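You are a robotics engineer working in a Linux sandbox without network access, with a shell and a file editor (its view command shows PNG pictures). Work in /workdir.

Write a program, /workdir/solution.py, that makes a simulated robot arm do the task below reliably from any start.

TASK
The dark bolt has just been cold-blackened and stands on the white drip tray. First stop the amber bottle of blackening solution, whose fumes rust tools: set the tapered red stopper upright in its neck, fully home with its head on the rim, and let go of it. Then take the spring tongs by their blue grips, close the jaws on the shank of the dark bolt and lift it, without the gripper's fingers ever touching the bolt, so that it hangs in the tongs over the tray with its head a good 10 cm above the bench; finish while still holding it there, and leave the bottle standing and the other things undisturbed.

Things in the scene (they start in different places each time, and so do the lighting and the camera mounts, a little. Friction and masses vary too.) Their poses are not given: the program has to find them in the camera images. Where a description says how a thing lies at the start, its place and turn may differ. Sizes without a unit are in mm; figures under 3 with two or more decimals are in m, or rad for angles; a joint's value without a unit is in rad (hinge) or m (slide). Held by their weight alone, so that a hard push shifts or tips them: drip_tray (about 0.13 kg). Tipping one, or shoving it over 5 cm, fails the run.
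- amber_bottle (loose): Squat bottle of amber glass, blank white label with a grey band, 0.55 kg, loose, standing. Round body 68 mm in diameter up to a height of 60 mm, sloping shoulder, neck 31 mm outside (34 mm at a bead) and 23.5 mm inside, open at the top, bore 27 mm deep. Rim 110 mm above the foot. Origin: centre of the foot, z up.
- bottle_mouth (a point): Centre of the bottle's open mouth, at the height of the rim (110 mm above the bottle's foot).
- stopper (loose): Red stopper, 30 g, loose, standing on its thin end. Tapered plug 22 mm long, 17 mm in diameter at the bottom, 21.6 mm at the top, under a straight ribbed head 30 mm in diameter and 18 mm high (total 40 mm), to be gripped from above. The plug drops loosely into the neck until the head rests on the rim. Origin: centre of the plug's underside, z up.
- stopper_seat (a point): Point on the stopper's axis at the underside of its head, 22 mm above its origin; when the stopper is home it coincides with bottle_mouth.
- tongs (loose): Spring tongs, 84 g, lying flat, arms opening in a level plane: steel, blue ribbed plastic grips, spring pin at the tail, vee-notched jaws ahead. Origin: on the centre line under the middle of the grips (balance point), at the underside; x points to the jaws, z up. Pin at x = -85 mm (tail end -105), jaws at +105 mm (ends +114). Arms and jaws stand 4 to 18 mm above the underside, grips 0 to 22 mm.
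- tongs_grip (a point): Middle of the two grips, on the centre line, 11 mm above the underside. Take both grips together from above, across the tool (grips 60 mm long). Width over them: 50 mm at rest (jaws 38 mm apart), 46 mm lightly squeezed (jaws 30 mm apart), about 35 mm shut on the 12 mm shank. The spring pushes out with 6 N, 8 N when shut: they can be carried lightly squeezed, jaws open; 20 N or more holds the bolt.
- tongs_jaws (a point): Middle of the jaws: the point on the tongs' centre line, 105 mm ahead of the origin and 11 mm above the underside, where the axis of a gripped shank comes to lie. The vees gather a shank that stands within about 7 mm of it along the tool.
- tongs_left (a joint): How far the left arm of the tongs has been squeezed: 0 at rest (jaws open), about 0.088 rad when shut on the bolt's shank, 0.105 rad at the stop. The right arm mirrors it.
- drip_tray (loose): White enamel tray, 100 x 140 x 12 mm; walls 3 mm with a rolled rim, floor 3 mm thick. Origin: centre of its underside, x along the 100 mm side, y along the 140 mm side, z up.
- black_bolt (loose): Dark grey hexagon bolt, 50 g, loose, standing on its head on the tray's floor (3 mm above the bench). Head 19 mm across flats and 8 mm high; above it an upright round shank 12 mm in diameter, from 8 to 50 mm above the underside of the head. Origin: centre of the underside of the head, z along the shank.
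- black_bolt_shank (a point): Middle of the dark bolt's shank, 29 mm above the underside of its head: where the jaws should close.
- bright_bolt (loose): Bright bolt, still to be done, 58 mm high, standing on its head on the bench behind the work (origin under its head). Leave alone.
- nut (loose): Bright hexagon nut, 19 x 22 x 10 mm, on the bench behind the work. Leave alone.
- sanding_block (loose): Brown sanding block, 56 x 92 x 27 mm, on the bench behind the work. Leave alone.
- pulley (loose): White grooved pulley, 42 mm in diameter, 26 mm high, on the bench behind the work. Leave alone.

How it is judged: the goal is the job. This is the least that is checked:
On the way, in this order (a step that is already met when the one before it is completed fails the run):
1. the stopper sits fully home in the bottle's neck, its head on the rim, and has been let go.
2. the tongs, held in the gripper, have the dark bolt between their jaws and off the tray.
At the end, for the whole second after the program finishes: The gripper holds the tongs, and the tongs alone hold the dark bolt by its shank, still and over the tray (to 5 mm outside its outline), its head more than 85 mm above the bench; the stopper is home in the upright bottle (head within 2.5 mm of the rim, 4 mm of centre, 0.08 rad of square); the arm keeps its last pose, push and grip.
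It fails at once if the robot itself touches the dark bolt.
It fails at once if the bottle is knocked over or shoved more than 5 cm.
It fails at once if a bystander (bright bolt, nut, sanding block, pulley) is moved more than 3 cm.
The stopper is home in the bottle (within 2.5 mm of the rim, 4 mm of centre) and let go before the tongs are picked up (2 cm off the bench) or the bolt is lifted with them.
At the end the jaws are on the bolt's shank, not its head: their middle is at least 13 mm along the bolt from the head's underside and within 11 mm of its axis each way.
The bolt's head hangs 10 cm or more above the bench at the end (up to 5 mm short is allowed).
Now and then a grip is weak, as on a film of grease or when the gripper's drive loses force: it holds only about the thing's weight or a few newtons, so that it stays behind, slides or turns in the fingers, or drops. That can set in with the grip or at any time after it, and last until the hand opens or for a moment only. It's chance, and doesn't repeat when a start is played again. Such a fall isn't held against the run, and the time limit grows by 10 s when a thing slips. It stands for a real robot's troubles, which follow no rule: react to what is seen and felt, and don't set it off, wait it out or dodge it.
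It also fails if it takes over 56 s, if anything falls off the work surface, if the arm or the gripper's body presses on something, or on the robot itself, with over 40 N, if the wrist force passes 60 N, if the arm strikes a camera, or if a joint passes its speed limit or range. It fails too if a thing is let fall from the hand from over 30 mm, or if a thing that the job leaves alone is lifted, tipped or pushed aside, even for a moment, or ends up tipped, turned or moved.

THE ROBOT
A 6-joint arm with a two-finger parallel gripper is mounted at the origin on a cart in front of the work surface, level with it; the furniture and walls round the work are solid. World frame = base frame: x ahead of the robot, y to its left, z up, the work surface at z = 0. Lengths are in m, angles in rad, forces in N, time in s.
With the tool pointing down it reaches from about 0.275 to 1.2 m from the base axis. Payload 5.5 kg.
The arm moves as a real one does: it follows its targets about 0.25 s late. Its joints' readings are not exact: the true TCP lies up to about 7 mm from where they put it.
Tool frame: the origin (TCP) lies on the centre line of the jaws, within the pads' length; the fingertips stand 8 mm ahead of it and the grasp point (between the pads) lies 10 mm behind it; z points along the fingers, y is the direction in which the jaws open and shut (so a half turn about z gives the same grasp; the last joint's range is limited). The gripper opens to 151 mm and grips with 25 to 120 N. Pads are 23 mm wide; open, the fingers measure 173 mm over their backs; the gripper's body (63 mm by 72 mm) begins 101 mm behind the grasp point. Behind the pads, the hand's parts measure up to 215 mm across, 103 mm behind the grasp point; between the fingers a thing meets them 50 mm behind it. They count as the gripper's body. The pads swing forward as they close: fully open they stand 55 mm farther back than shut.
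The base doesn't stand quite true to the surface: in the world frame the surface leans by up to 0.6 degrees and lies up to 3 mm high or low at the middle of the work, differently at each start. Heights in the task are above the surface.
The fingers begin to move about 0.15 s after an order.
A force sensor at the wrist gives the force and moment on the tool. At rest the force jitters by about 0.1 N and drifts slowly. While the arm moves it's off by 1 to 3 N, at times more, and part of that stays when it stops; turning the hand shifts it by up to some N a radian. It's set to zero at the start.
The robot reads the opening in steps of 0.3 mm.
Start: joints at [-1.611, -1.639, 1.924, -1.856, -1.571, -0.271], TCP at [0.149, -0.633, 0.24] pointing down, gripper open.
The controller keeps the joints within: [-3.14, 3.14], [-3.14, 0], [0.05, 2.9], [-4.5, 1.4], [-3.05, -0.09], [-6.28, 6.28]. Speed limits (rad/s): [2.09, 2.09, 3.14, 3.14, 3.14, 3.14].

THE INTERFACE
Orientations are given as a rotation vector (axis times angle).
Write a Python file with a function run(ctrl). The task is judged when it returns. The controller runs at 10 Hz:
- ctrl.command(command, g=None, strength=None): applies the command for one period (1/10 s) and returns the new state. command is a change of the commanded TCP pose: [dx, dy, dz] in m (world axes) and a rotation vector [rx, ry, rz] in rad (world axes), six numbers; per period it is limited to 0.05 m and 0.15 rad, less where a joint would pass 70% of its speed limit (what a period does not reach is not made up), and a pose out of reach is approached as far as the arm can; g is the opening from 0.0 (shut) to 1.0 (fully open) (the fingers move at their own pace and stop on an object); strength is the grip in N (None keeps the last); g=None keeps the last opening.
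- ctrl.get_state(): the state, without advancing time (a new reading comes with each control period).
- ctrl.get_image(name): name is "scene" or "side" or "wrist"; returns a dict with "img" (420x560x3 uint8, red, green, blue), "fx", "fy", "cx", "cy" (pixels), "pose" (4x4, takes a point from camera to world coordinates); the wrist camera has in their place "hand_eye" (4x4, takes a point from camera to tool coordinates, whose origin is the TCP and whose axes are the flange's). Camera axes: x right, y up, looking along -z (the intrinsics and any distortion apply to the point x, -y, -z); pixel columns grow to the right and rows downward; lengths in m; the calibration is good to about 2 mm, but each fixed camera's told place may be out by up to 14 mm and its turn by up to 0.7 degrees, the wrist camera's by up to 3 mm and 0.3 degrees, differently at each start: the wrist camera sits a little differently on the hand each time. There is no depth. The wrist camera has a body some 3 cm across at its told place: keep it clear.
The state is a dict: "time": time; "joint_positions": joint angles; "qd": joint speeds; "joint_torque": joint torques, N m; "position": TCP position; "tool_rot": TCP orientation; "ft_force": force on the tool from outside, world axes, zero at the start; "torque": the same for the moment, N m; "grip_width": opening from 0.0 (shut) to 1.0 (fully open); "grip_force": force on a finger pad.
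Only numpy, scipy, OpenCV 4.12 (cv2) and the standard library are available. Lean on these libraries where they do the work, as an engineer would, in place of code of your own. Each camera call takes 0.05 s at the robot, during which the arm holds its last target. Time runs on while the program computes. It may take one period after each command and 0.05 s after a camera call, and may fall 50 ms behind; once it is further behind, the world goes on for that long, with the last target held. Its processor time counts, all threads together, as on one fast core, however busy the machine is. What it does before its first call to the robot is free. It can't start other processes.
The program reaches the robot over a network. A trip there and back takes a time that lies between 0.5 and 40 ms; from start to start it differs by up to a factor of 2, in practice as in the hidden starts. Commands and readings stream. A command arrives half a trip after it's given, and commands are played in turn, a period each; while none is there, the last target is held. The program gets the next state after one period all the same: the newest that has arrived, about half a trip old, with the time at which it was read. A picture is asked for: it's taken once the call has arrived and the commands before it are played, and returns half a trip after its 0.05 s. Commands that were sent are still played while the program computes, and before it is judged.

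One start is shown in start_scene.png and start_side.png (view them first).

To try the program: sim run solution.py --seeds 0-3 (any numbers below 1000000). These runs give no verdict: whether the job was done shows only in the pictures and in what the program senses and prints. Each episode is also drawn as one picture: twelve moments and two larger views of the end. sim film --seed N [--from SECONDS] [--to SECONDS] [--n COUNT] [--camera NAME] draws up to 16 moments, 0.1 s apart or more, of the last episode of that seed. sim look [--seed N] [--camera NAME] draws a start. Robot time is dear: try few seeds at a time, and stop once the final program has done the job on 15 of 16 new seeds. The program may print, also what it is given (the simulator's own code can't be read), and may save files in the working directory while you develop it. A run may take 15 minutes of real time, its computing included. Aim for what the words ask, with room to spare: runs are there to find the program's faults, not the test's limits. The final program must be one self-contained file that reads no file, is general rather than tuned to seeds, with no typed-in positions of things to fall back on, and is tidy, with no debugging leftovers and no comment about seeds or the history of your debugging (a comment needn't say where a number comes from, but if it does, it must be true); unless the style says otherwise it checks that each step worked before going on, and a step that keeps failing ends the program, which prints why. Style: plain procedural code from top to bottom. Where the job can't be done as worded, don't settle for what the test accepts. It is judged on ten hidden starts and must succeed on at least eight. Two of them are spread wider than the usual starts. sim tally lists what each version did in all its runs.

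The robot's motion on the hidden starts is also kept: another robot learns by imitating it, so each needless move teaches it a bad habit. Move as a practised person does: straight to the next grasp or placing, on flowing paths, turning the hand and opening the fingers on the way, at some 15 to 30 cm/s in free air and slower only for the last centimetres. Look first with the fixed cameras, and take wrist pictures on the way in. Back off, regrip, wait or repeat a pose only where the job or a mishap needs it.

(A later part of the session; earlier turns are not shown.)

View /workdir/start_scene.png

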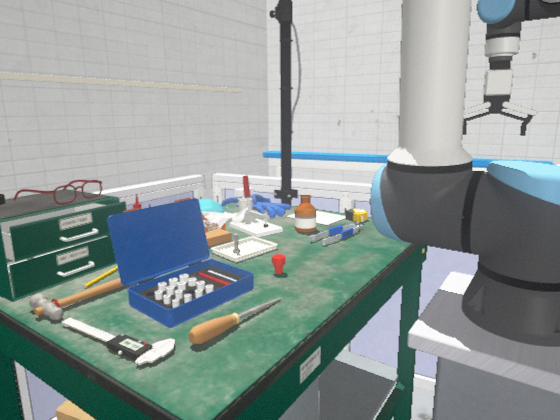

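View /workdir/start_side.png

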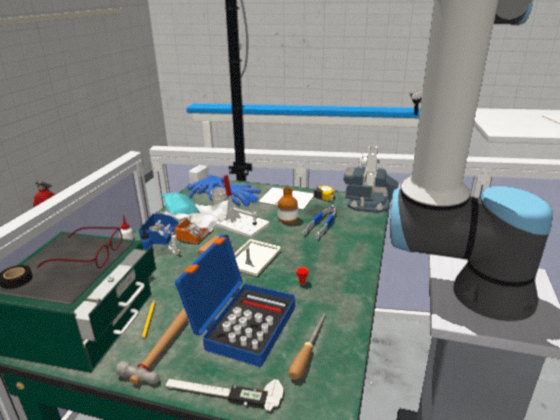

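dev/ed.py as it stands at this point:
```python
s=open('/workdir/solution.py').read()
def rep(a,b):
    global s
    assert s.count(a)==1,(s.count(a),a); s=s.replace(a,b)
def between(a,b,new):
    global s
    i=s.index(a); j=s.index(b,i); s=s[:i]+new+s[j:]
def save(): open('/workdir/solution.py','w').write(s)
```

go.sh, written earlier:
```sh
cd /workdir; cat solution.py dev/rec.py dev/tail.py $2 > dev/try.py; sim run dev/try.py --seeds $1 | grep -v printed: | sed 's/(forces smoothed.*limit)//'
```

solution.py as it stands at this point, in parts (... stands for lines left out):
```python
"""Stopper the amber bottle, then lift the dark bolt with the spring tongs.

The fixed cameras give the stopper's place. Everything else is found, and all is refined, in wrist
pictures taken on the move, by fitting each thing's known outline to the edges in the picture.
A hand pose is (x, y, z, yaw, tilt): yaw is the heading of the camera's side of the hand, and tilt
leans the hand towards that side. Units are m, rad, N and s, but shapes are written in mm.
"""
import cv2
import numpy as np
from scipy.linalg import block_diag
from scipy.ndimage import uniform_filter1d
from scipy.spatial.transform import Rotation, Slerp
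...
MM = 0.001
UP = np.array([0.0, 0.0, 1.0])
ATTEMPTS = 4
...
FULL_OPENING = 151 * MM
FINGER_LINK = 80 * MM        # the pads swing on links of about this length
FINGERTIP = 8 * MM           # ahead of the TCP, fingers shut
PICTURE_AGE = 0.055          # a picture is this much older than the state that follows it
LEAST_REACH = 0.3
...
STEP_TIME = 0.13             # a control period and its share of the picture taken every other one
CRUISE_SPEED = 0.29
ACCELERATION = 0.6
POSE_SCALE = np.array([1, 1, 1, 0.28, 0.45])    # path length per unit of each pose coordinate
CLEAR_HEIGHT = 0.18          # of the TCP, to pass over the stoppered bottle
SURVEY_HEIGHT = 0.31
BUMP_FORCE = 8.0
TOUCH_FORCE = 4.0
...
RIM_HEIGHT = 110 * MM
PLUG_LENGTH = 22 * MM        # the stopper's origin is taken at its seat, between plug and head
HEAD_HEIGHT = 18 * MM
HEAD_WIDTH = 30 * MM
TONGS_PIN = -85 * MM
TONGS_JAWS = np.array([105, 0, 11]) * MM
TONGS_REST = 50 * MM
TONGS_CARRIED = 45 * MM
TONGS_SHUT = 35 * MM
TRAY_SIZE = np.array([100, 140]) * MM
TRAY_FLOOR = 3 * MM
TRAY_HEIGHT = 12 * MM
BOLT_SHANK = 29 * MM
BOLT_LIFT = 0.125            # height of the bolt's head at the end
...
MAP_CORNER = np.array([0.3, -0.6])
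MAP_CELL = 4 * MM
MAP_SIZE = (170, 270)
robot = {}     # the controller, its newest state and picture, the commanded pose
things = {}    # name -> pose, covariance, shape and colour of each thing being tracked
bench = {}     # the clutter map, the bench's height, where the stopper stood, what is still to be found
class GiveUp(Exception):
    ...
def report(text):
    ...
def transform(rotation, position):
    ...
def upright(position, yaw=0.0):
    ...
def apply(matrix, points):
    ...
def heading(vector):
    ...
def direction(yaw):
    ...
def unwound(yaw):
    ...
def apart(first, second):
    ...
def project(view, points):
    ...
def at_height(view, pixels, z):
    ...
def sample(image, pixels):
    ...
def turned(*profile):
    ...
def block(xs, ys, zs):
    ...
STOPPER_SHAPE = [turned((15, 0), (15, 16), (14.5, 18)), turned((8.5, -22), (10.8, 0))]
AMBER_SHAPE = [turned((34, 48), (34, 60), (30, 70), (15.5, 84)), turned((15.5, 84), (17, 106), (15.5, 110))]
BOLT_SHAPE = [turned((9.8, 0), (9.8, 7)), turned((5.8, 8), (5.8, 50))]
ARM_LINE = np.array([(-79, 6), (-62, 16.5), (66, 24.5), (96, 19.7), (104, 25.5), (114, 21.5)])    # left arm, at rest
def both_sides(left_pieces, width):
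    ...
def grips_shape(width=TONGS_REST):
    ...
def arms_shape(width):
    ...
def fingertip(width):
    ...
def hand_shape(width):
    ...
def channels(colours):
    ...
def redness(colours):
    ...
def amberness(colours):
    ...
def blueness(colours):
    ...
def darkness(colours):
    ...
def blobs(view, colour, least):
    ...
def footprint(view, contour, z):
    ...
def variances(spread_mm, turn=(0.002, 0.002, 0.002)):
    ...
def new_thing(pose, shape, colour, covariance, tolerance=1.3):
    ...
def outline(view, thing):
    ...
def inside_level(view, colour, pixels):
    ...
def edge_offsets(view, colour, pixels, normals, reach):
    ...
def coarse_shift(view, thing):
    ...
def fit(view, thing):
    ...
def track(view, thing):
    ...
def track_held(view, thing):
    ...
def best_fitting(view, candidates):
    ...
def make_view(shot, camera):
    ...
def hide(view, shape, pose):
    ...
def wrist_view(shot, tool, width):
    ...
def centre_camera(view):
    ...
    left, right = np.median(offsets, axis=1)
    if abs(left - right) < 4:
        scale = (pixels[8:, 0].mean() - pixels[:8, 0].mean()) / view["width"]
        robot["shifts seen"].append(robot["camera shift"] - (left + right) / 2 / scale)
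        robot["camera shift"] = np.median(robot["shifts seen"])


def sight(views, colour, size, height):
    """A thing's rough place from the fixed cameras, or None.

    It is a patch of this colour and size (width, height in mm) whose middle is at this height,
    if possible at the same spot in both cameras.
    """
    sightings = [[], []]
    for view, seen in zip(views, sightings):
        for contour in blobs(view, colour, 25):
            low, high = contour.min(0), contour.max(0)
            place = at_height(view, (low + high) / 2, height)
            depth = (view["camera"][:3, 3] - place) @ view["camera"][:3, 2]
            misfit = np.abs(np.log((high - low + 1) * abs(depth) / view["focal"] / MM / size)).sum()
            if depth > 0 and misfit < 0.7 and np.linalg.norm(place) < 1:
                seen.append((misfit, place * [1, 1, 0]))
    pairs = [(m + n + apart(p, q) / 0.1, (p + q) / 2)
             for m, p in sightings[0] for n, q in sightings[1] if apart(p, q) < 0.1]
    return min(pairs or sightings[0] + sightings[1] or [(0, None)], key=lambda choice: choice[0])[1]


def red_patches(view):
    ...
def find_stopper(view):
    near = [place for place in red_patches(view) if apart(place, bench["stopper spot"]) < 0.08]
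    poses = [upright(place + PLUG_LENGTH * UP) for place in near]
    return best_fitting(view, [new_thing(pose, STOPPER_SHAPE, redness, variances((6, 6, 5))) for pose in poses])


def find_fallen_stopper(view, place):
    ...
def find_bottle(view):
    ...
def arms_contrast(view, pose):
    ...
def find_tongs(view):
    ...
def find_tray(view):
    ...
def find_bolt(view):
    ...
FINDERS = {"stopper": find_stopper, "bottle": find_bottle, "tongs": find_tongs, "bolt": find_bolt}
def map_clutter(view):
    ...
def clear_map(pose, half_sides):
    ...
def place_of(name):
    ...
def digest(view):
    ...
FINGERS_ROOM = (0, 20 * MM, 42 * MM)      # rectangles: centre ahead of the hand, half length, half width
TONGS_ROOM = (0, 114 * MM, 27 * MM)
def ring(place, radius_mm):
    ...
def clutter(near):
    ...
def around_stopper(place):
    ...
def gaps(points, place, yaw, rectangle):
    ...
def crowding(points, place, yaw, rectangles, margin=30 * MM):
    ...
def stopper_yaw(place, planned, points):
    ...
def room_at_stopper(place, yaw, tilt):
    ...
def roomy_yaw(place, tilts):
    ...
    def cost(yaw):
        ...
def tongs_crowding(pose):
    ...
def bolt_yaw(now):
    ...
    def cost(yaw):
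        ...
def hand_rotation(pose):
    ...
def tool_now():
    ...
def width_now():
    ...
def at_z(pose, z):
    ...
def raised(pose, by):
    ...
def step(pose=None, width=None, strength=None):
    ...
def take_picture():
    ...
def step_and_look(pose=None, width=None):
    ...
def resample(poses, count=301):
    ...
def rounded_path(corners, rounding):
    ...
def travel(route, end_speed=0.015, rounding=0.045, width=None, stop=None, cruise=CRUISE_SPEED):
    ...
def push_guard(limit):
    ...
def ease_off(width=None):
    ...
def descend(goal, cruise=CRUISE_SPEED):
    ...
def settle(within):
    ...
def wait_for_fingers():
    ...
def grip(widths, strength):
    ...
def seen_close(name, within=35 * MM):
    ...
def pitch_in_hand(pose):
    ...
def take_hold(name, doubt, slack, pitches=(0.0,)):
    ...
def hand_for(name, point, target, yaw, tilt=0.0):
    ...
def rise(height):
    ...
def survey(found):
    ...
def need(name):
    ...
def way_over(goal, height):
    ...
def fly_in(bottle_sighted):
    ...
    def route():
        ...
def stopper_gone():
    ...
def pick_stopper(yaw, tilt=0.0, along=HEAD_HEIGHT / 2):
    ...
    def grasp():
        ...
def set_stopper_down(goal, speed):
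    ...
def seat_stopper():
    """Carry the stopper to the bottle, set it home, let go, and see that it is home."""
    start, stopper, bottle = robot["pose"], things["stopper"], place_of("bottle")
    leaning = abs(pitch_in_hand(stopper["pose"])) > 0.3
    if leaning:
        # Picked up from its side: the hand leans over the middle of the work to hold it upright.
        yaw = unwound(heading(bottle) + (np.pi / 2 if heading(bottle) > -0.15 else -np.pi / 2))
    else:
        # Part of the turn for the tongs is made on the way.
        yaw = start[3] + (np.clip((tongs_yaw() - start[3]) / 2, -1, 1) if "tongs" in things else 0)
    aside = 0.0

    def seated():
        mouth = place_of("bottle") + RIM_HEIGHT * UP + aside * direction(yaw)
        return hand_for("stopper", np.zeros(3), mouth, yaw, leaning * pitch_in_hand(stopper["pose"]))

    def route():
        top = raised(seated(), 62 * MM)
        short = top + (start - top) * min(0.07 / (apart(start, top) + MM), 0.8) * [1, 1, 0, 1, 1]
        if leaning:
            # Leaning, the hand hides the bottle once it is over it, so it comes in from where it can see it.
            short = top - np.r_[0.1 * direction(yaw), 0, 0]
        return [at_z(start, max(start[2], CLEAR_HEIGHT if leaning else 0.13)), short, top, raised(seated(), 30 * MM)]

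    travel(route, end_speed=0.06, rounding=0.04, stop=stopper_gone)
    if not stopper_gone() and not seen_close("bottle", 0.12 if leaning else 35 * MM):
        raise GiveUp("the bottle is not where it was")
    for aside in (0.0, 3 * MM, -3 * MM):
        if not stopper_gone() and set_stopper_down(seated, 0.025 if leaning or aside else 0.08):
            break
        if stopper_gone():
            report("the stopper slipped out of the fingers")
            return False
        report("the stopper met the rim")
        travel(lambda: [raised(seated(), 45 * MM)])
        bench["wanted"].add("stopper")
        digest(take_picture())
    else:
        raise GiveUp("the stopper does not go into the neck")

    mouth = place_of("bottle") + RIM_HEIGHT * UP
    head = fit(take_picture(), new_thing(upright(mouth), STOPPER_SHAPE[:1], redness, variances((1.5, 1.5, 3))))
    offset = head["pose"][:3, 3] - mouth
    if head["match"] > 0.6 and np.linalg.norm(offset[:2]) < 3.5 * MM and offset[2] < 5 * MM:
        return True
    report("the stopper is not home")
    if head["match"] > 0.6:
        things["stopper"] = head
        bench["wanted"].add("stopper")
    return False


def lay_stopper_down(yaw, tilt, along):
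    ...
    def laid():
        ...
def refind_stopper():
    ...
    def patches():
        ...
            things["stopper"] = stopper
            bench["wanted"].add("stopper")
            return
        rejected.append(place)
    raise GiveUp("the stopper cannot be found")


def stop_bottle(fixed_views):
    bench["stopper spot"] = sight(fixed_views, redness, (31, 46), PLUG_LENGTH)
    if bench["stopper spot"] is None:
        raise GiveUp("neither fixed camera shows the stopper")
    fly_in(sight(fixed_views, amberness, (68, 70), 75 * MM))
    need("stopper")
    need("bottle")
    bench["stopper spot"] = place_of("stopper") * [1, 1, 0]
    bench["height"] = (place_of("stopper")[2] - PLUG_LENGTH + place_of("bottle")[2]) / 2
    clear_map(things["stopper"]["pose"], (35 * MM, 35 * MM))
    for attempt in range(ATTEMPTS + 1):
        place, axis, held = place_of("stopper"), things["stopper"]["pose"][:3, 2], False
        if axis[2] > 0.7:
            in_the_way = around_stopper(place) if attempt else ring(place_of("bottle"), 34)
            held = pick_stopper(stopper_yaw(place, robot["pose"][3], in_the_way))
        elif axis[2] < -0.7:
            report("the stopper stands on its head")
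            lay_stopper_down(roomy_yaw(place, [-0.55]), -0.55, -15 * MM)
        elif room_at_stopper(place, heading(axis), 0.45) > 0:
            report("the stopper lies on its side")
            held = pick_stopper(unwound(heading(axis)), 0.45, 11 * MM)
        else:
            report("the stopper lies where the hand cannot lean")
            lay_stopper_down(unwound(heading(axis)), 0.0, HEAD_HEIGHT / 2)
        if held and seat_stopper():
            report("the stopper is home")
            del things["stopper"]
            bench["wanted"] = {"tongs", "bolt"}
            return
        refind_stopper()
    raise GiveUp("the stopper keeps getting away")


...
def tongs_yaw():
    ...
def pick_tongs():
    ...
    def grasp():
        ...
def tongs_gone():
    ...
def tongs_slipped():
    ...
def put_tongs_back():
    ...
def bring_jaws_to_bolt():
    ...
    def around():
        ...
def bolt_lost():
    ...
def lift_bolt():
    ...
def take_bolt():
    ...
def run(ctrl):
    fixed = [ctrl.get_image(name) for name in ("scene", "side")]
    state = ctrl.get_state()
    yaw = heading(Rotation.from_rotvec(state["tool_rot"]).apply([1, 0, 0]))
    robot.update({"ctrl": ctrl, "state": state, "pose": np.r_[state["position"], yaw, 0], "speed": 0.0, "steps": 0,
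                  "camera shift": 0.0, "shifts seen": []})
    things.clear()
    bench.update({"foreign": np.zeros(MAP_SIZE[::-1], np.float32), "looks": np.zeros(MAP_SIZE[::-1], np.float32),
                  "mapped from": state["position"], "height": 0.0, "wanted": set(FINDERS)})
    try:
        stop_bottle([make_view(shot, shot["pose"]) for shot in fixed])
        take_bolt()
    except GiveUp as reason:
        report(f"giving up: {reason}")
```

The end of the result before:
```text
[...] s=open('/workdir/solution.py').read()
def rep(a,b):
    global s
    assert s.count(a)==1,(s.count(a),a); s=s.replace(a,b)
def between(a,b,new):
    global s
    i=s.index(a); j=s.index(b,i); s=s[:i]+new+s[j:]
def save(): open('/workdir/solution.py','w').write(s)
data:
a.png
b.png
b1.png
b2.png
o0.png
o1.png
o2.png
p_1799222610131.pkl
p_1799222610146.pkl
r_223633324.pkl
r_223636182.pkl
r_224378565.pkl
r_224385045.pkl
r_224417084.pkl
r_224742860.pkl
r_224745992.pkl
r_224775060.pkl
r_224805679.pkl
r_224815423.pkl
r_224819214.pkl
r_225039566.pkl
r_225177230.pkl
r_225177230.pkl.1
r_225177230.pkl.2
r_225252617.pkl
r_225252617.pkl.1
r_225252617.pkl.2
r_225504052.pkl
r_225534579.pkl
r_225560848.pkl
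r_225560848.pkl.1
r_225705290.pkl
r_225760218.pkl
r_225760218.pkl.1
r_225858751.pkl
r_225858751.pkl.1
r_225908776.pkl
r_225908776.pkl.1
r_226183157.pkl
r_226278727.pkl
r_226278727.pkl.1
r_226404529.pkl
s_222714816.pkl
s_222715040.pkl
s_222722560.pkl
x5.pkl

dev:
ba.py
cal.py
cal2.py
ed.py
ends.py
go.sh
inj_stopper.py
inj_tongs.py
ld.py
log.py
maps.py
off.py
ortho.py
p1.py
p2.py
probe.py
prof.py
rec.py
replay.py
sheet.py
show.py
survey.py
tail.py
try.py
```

```bash
cd /workdir; cp solution.py dev/v13.py; cd dev; python3 - <<'E'
from ed import *
rep('''def sight(views, colour, size, height):
    """A thing's rough place from the fixed cameras, or None.

    It is a patch of this colour and size (width, height in mm) whose middle is at this height,
    if possible at the same spot in both cameras.
    """''','''def sight(views, colour, size, height, lone_misfit=0.0):
    """A thing's rough place from the fixed cameras, or None.

    It is a patch of this colour and size (width, height in mm) whose middle is at this height, at the
    same spot in both cameras. One camera's word is taken only if the size is off by less than lone_misfit.
    """''')
rep('''    return min(pairs or sightings[0] + sightings[1] or [(0, None)], key=lambda choice: choice[0])[1]
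''','''    lone = [(misfit, place) for misfit, place in sightings[0] + sightings[1] if misfit < lone_misfit]
    return min(pairs or lone or [(0, None)], key=lambda choice: choice[0])[1]
''')
rep('''    near = [place for place in red_patches(view) if apart(place, bench["stopper spot"]) < 0.08]
''','''    spot = bench["stopper spot"]
    near = [place for place in red_patches(view) if spot is None or apart(place, spot) < 0.08]
''')
rep('''    travel(route, end_speed=0.06, rounding=0.04, stop=stopper_gone)
    if not stopper_gone() and not seen_close("bottle", 0.12 if leaning else 35 * MM):
        raise GiveUp("the bottle is not where it was")
''','''    for _ in range(2):
        need("bottle")
        start = robot["pose"]
        travel(route, end_speed=0.06, rounding=0.04, stop=stopper_gone)
        if stopper_gone() or seen_close("bottle", 0.12 if leaning else 35 * MM):
            break
        del things["bottle"]
    else:
        raise GiveUp("the bottle cannot be made out from close by")
''')
between('def stop_bottle(fixed_views):','    bench["stopper spot"] = place_of("stopper") * [1, 1, 0]','''def approach_work(fixed_views):
    """Look with the fixed cameras and come in over the stopper, until it and the bottle have their places."""
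    stopper = bench["stopper spot"] = sight(fixed_views, redness, (31, 46), PLUG_LENGTH, 0.3)
    bottle = sight(fixed_views, amberness, (68, 70), 75 * MM)
    if stopper is not None:
        fly_in(bottle)
    if "stopper" not in things:
        bench["stopper spot"] = None
    elif "bottle" not in things and bottle is not None and apart(bottle, stopper) < 0.25:
        # The hand hides the bottle. The fixed cameras err on it much as they did on the stopper.
        pose = upright(bottle + place_of("stopper") - stopper - PLUG_LENGTH * UP)
        things["bottle"] = new_thing(pose, AMBER_SHAPE, amberness, variances((8, 8, 2)))
        things["bottle"].update({"seen from": tool_now(), "seen at": -np.inf})
    need("stopper")
    need("bottle")
''')
rep('''    clear_map(things["stopper"]["pose"], (35 * MM, 35 * MM))
    for attempt''','''    clear_map(things["stopper"]["pose"], (35 * MM, 35 * MM))


def stop_bottle():
    for attempt''')
rep('''        stop_bottle([make_view(shot, shot["pose"]) for shot in fixed])
''','''        approach_work([make_view(shot, shot["pose"]) for shot in fixed])
        stop_bottle()
''')
rep('''The fixed cameras give the stopper's place. Everything else is found, and all is refined, in wrist
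pictures taken on the move, by fitting each thing's known outline to the edges in the picture.''','''The fixed cameras give rough places for the stopper and the bottle. The rest is found, and all is refined,
in wrist pictures taken on the move, by fitting each thing's known outline to the edges in the picture.''')
save()
E
cd ..; diff dev/v13.py solution.py; awk 'length>120' solution.py; cat dev/rec.py dev/tail.py dev/log.py; bash dev/go.sh 105
```

```text
3,4c3,4
< The fixed cameras give the stopper's place. Everything else is found, and all is refined, in wrist
< pictures taken on the move, by fitting each thing's known outline to the edges in the picture.
---
> The fixed cameras give rough places for the stopper and the bottle. The rest is found, and all is refined,
> in wrist pictures taken on the move, by fitting each thing's known outline to the edges in the picture.
413c413
< def sight(views, colour, size, height):
---
> def sight(views, colour, size, height, lone_misfit=0.0):
416,417c416,417
<     It is a patch of this colour and size (width, height in mm) whose middle is at this height,
<     if possible at the same spot in both cameras.
---
>     It is a patch of this colour and size (width, height in mm) whose middle is at this height, at the
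>     same spot in both cameras. One camera's word is taken only if the size is off by less than lone_misfit.
430c430,431
<     return min(pairs or sightings[0] + sightings[1] or [(0, None)], key=lambda choice: choice[0])[1]
---
>     lone = [(misfit, place) for misfit, place in sightings[0] + sightings[1] if misfit < lone_misfit]
>     return min(pairs or lone or [(0, None)], key=lambda choice: choice[0])[1]
440c441,442
<     near = [place for place in red_patches(view) if apart(place, bench["stopper spot"]) < 0.08]
---
>     spot = bench["stopper spot"]
>     near = [place for place in red_patches(view) if spot is None or apart(place, spot) < 0.08]
967,969c969,977
<     travel(route, end_speed=0.06, rounding=0.04, stop=stopper_gone)
<     if not stopper_gone() and not seen_close("bottle", 0.12 if leaning else 35 * MM):
<         raise GiveUp("the bottle is not where it was")
---
>     for _ in range(2):
>         need("bottle")
>         start = robot["pose"]
>         travel(route, end_speed=0.06, rounding=0.04, stop=stopper_gone)
>         if stopper_gone() or seen_close("bottle", 0.12 if leaning else 35 * MM):
>             break
>         del things["bottle"]
>     else:
>         raise GiveUp("the bottle cannot be made out from close by")
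1049,1053c1057,1069
< def stop_bottle(fixed_views):
<     bench["stopper spot"] = sight(fixed_views, redness, (31, 46), PLUG_LENGTH)
<     if bench["stopper spot"] is None:
<         raise GiveUp("neither fixed camera shows the stopper")
<     fly_in(sight(fixed_views, amberness, (68, 70), 75 * MM))
---
> def approach_work(fixed_views):
>     """Look with the fixed cameras and come in over the stopper, until it and the bottle have their places."""
>     stopper = bench["stopper spot"] = sight(fixed_views, redness, (31, 46), PLUG_LENGTH, 0.3)
>     bottle = sight(fixed_views, amberness, (68, 70), 75 * MM)
>     if stopper is not None:
>         fly_in(bottle)
>     if "stopper" not in things:
>         bench["stopper spot"] = None
>     elif "bottle" not in things and bottle is not None and apart(bottle, stopper) < 0.25:
>         # The hand hides the bottle. The fixed cameras err on it much as they did on the stopper.
>         pose = upright(bottle + place_of("stopper") - stopper - PLUG_LENGTH * UP)
>         things["bottle"] = new_thing(pose, AMBER_SHAPE, amberness, variances((8, 8, 2)))
>         things["bottle"].update({"seen from": tool_now(), "seen at": -np.inf})
1058a1075,1077
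> 
> 
> def stop_bottle():
1212c1231,1232
<         stop_bottle([make_view(shot, shot["pose"]) for shot in fixed])
---
>         approach_work([make_view(shot, shot["pose"]) for shot in fixed])
>         stop_bottle()
import pickle, time, numpy as np
class Rec:
    def __init__(s,c): s.c=c; s.log=[]; s.MotionError=c.MotionError
    def command(s,cmd,g=None,strength=None):
        r=s.c.command(cmd,g=g,strength=strength); s.log.append(('cmd',np.array(cmd),g,strength,r)); return r
    def get_state(s):
        r=s.c.get_state(); s.log.append(('state',r)); return r
    def get_image(s,n):
        r=s.c.get_image(n); s.log.append(('img',n,r)); return r
    def save(s,tag):
        f='/workdir/data/%s_%d.pkl'%(tag,int(time.time()*1000)%10**9); n=0; part=[]; k=0
        for e in s.log:
            part.append(e); n+=e[0]=='img'
            if n==85 and e[0]=='img': pickle.dump(part,open(f+('.%d'%k if k else ''),'wb')); part=[]; n=0; k+=1
        pickle.dump(part,open(f+('.%d'%k if k else ''),'wb')); print('saved',f)

np.set_printoptions(suppress=True)
_run=run; _digest=digest; _LOG=[]; _report=report
def digest(view):
    import time
    t=time.process_time(); _digest(view)
    robot['ctrl'].log.append(('dig',view['image'],{k:v for k,v in view.items() if k not in('image','clear')},{k:{a:b for a,b in v.items() if a!='colour'} for k,v in things.items()},robot['state']['time'],time.process_time()-t))
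def _st(): return "w=%.1f gf=%.1f F%s p%s yaw %.2f "%(width_now()/MM,robot["state"]["grip_force"],robot["state"]["ft_force"].round(1),(robot["state"]["position"]/MM).round(1),robot['pose'][3])+' '.join("%s%s%s a%s m%.2f"%(k[:4],'H' if v['held'] else '',(v['pose'][:3,3]/MM).round(1),v['pose'][:3,2].round(2) if k=='stopper' else round(float(pitch_in_hand(v['pose'])),2) if v['held'] else '',v["match"]) for k,v in things.items() if k in bench['wanted'] and v['match']>0)
def _wrap(n):
    f=globals()[n]
    def g(*a,**k):
        r=f(*a,**k); print('   %.1f'%robot['state']['time'],n,r,_st()); return r
    globals()[n]=g
for _n in ('pick_stopper','set_stopper_down','pick_tongs','bring_jaws_to_bolt','lift_bolt','refind_stopper'): _wrap(_n)
def run(c0):
    import traceback
    c=Rec(c0)
    try: _run(c)
    except Exception: print(traceback.format_exc()[-900:])
    finally:
        c.log+=[('bench',dict(bench))]; c.save('r')
import sys; sys.path.insert(0,'dev')
from ld import ld
import sys,pickle,numpy as np
from scipy.spatial.transform import Rotation as R
np.set_printoptions(precision=1,suppress=True,linewidth=200)
L=ld(sys.argv[1]); a,b=map(float,sys.argv[2:4]); names=sys.argv[4:]
rows=[]
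for e in L:
    if e[0]=='cmd' and not names: s=e[-1]; rows.append((s['time'],'%s cmd %s g=%s w=%.1f gf=%.1f F%s'%(s['position']*1000,e[1][:3]*1000,None if e[2] is None else round(e[2]*151,1),s['grip_width']*151,s['grip_force'],s['ft_force'])))
    if e[0]=='dig':
        for n in names:
            if n in e[3]:
                t=e[3][n]; r=R.from_matrix(t['pose'][:3,:3]); r=r*R.from_euler('x',np.pi) if t['held'] else r
                rows.append((e[4],'%s %s %s rot %s m=%.2f v=%.2f tcp %s'%(n,'H' if t['held'] else ' ',t['pose'][:3,3]*1000,np.degrees(r.as_rotvec()),t['match'],t.get('visible',0),e[2]['tool'][:3,3]*1000)))
for t,s in sorted(rows):
    if a<=t<=b: print('%.2f'%t,s)
seed 105: ran (17.6 s)
  peaks : {'wrist_N': 21.46, 'joint_speed': 0.53}
       4.8 pick_stopper True w=28.2 gf=24.7 F[-2.1  0.6  8.7] p[477.2 -32.5  38.4] yaw -1.34 stopH[-0.1  0.   9.8] a[ 0. -0. -1.] m0.94
       8.2 set_stopper_down True w=50.0 gf=0.0 F[-0.4 -0.3 -0. ] p[467.   82.7 126.2] yaw -0.34 bott[466.9  82.7   4.5] a m1.00
      8.3 s: the stopper is home
       11.6 pick_tongs True w=45.3 gf=7.2 F[-1.   1.4 14.3] p[ 400.9 -213.7   17.9] yaw 0.90 tongH[ 0.2 -0.  11. ] a0.0 m0.97
       14.0 bring_jaws_to_bolt True w=45.3 gf=5.9 F[-0.  -0.3 -0.9] p[ 483.2 -253.3   42.5] yaw 0.34 tongH[-1.   0.1 12.5] a-0.0 m0.95 bolt[ 581.2 -218.6    6.9] a m0.84
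       16.3 lift_bolt True w=32.7 gf=42.3 F[-0.3 -0.4 -1.7] p[ 483.1 -253.1  159.7] yaw 0.34 tongH[-1.2 -0.  11.8] a0.0 m0.96
     16.3 s: the bolt hangs in the tongs over the tray
    saved /workdir/data/r_227117236.pkl
seed 105 drawn, picture: /workdir/pics/film_41_105.png
1 run
```

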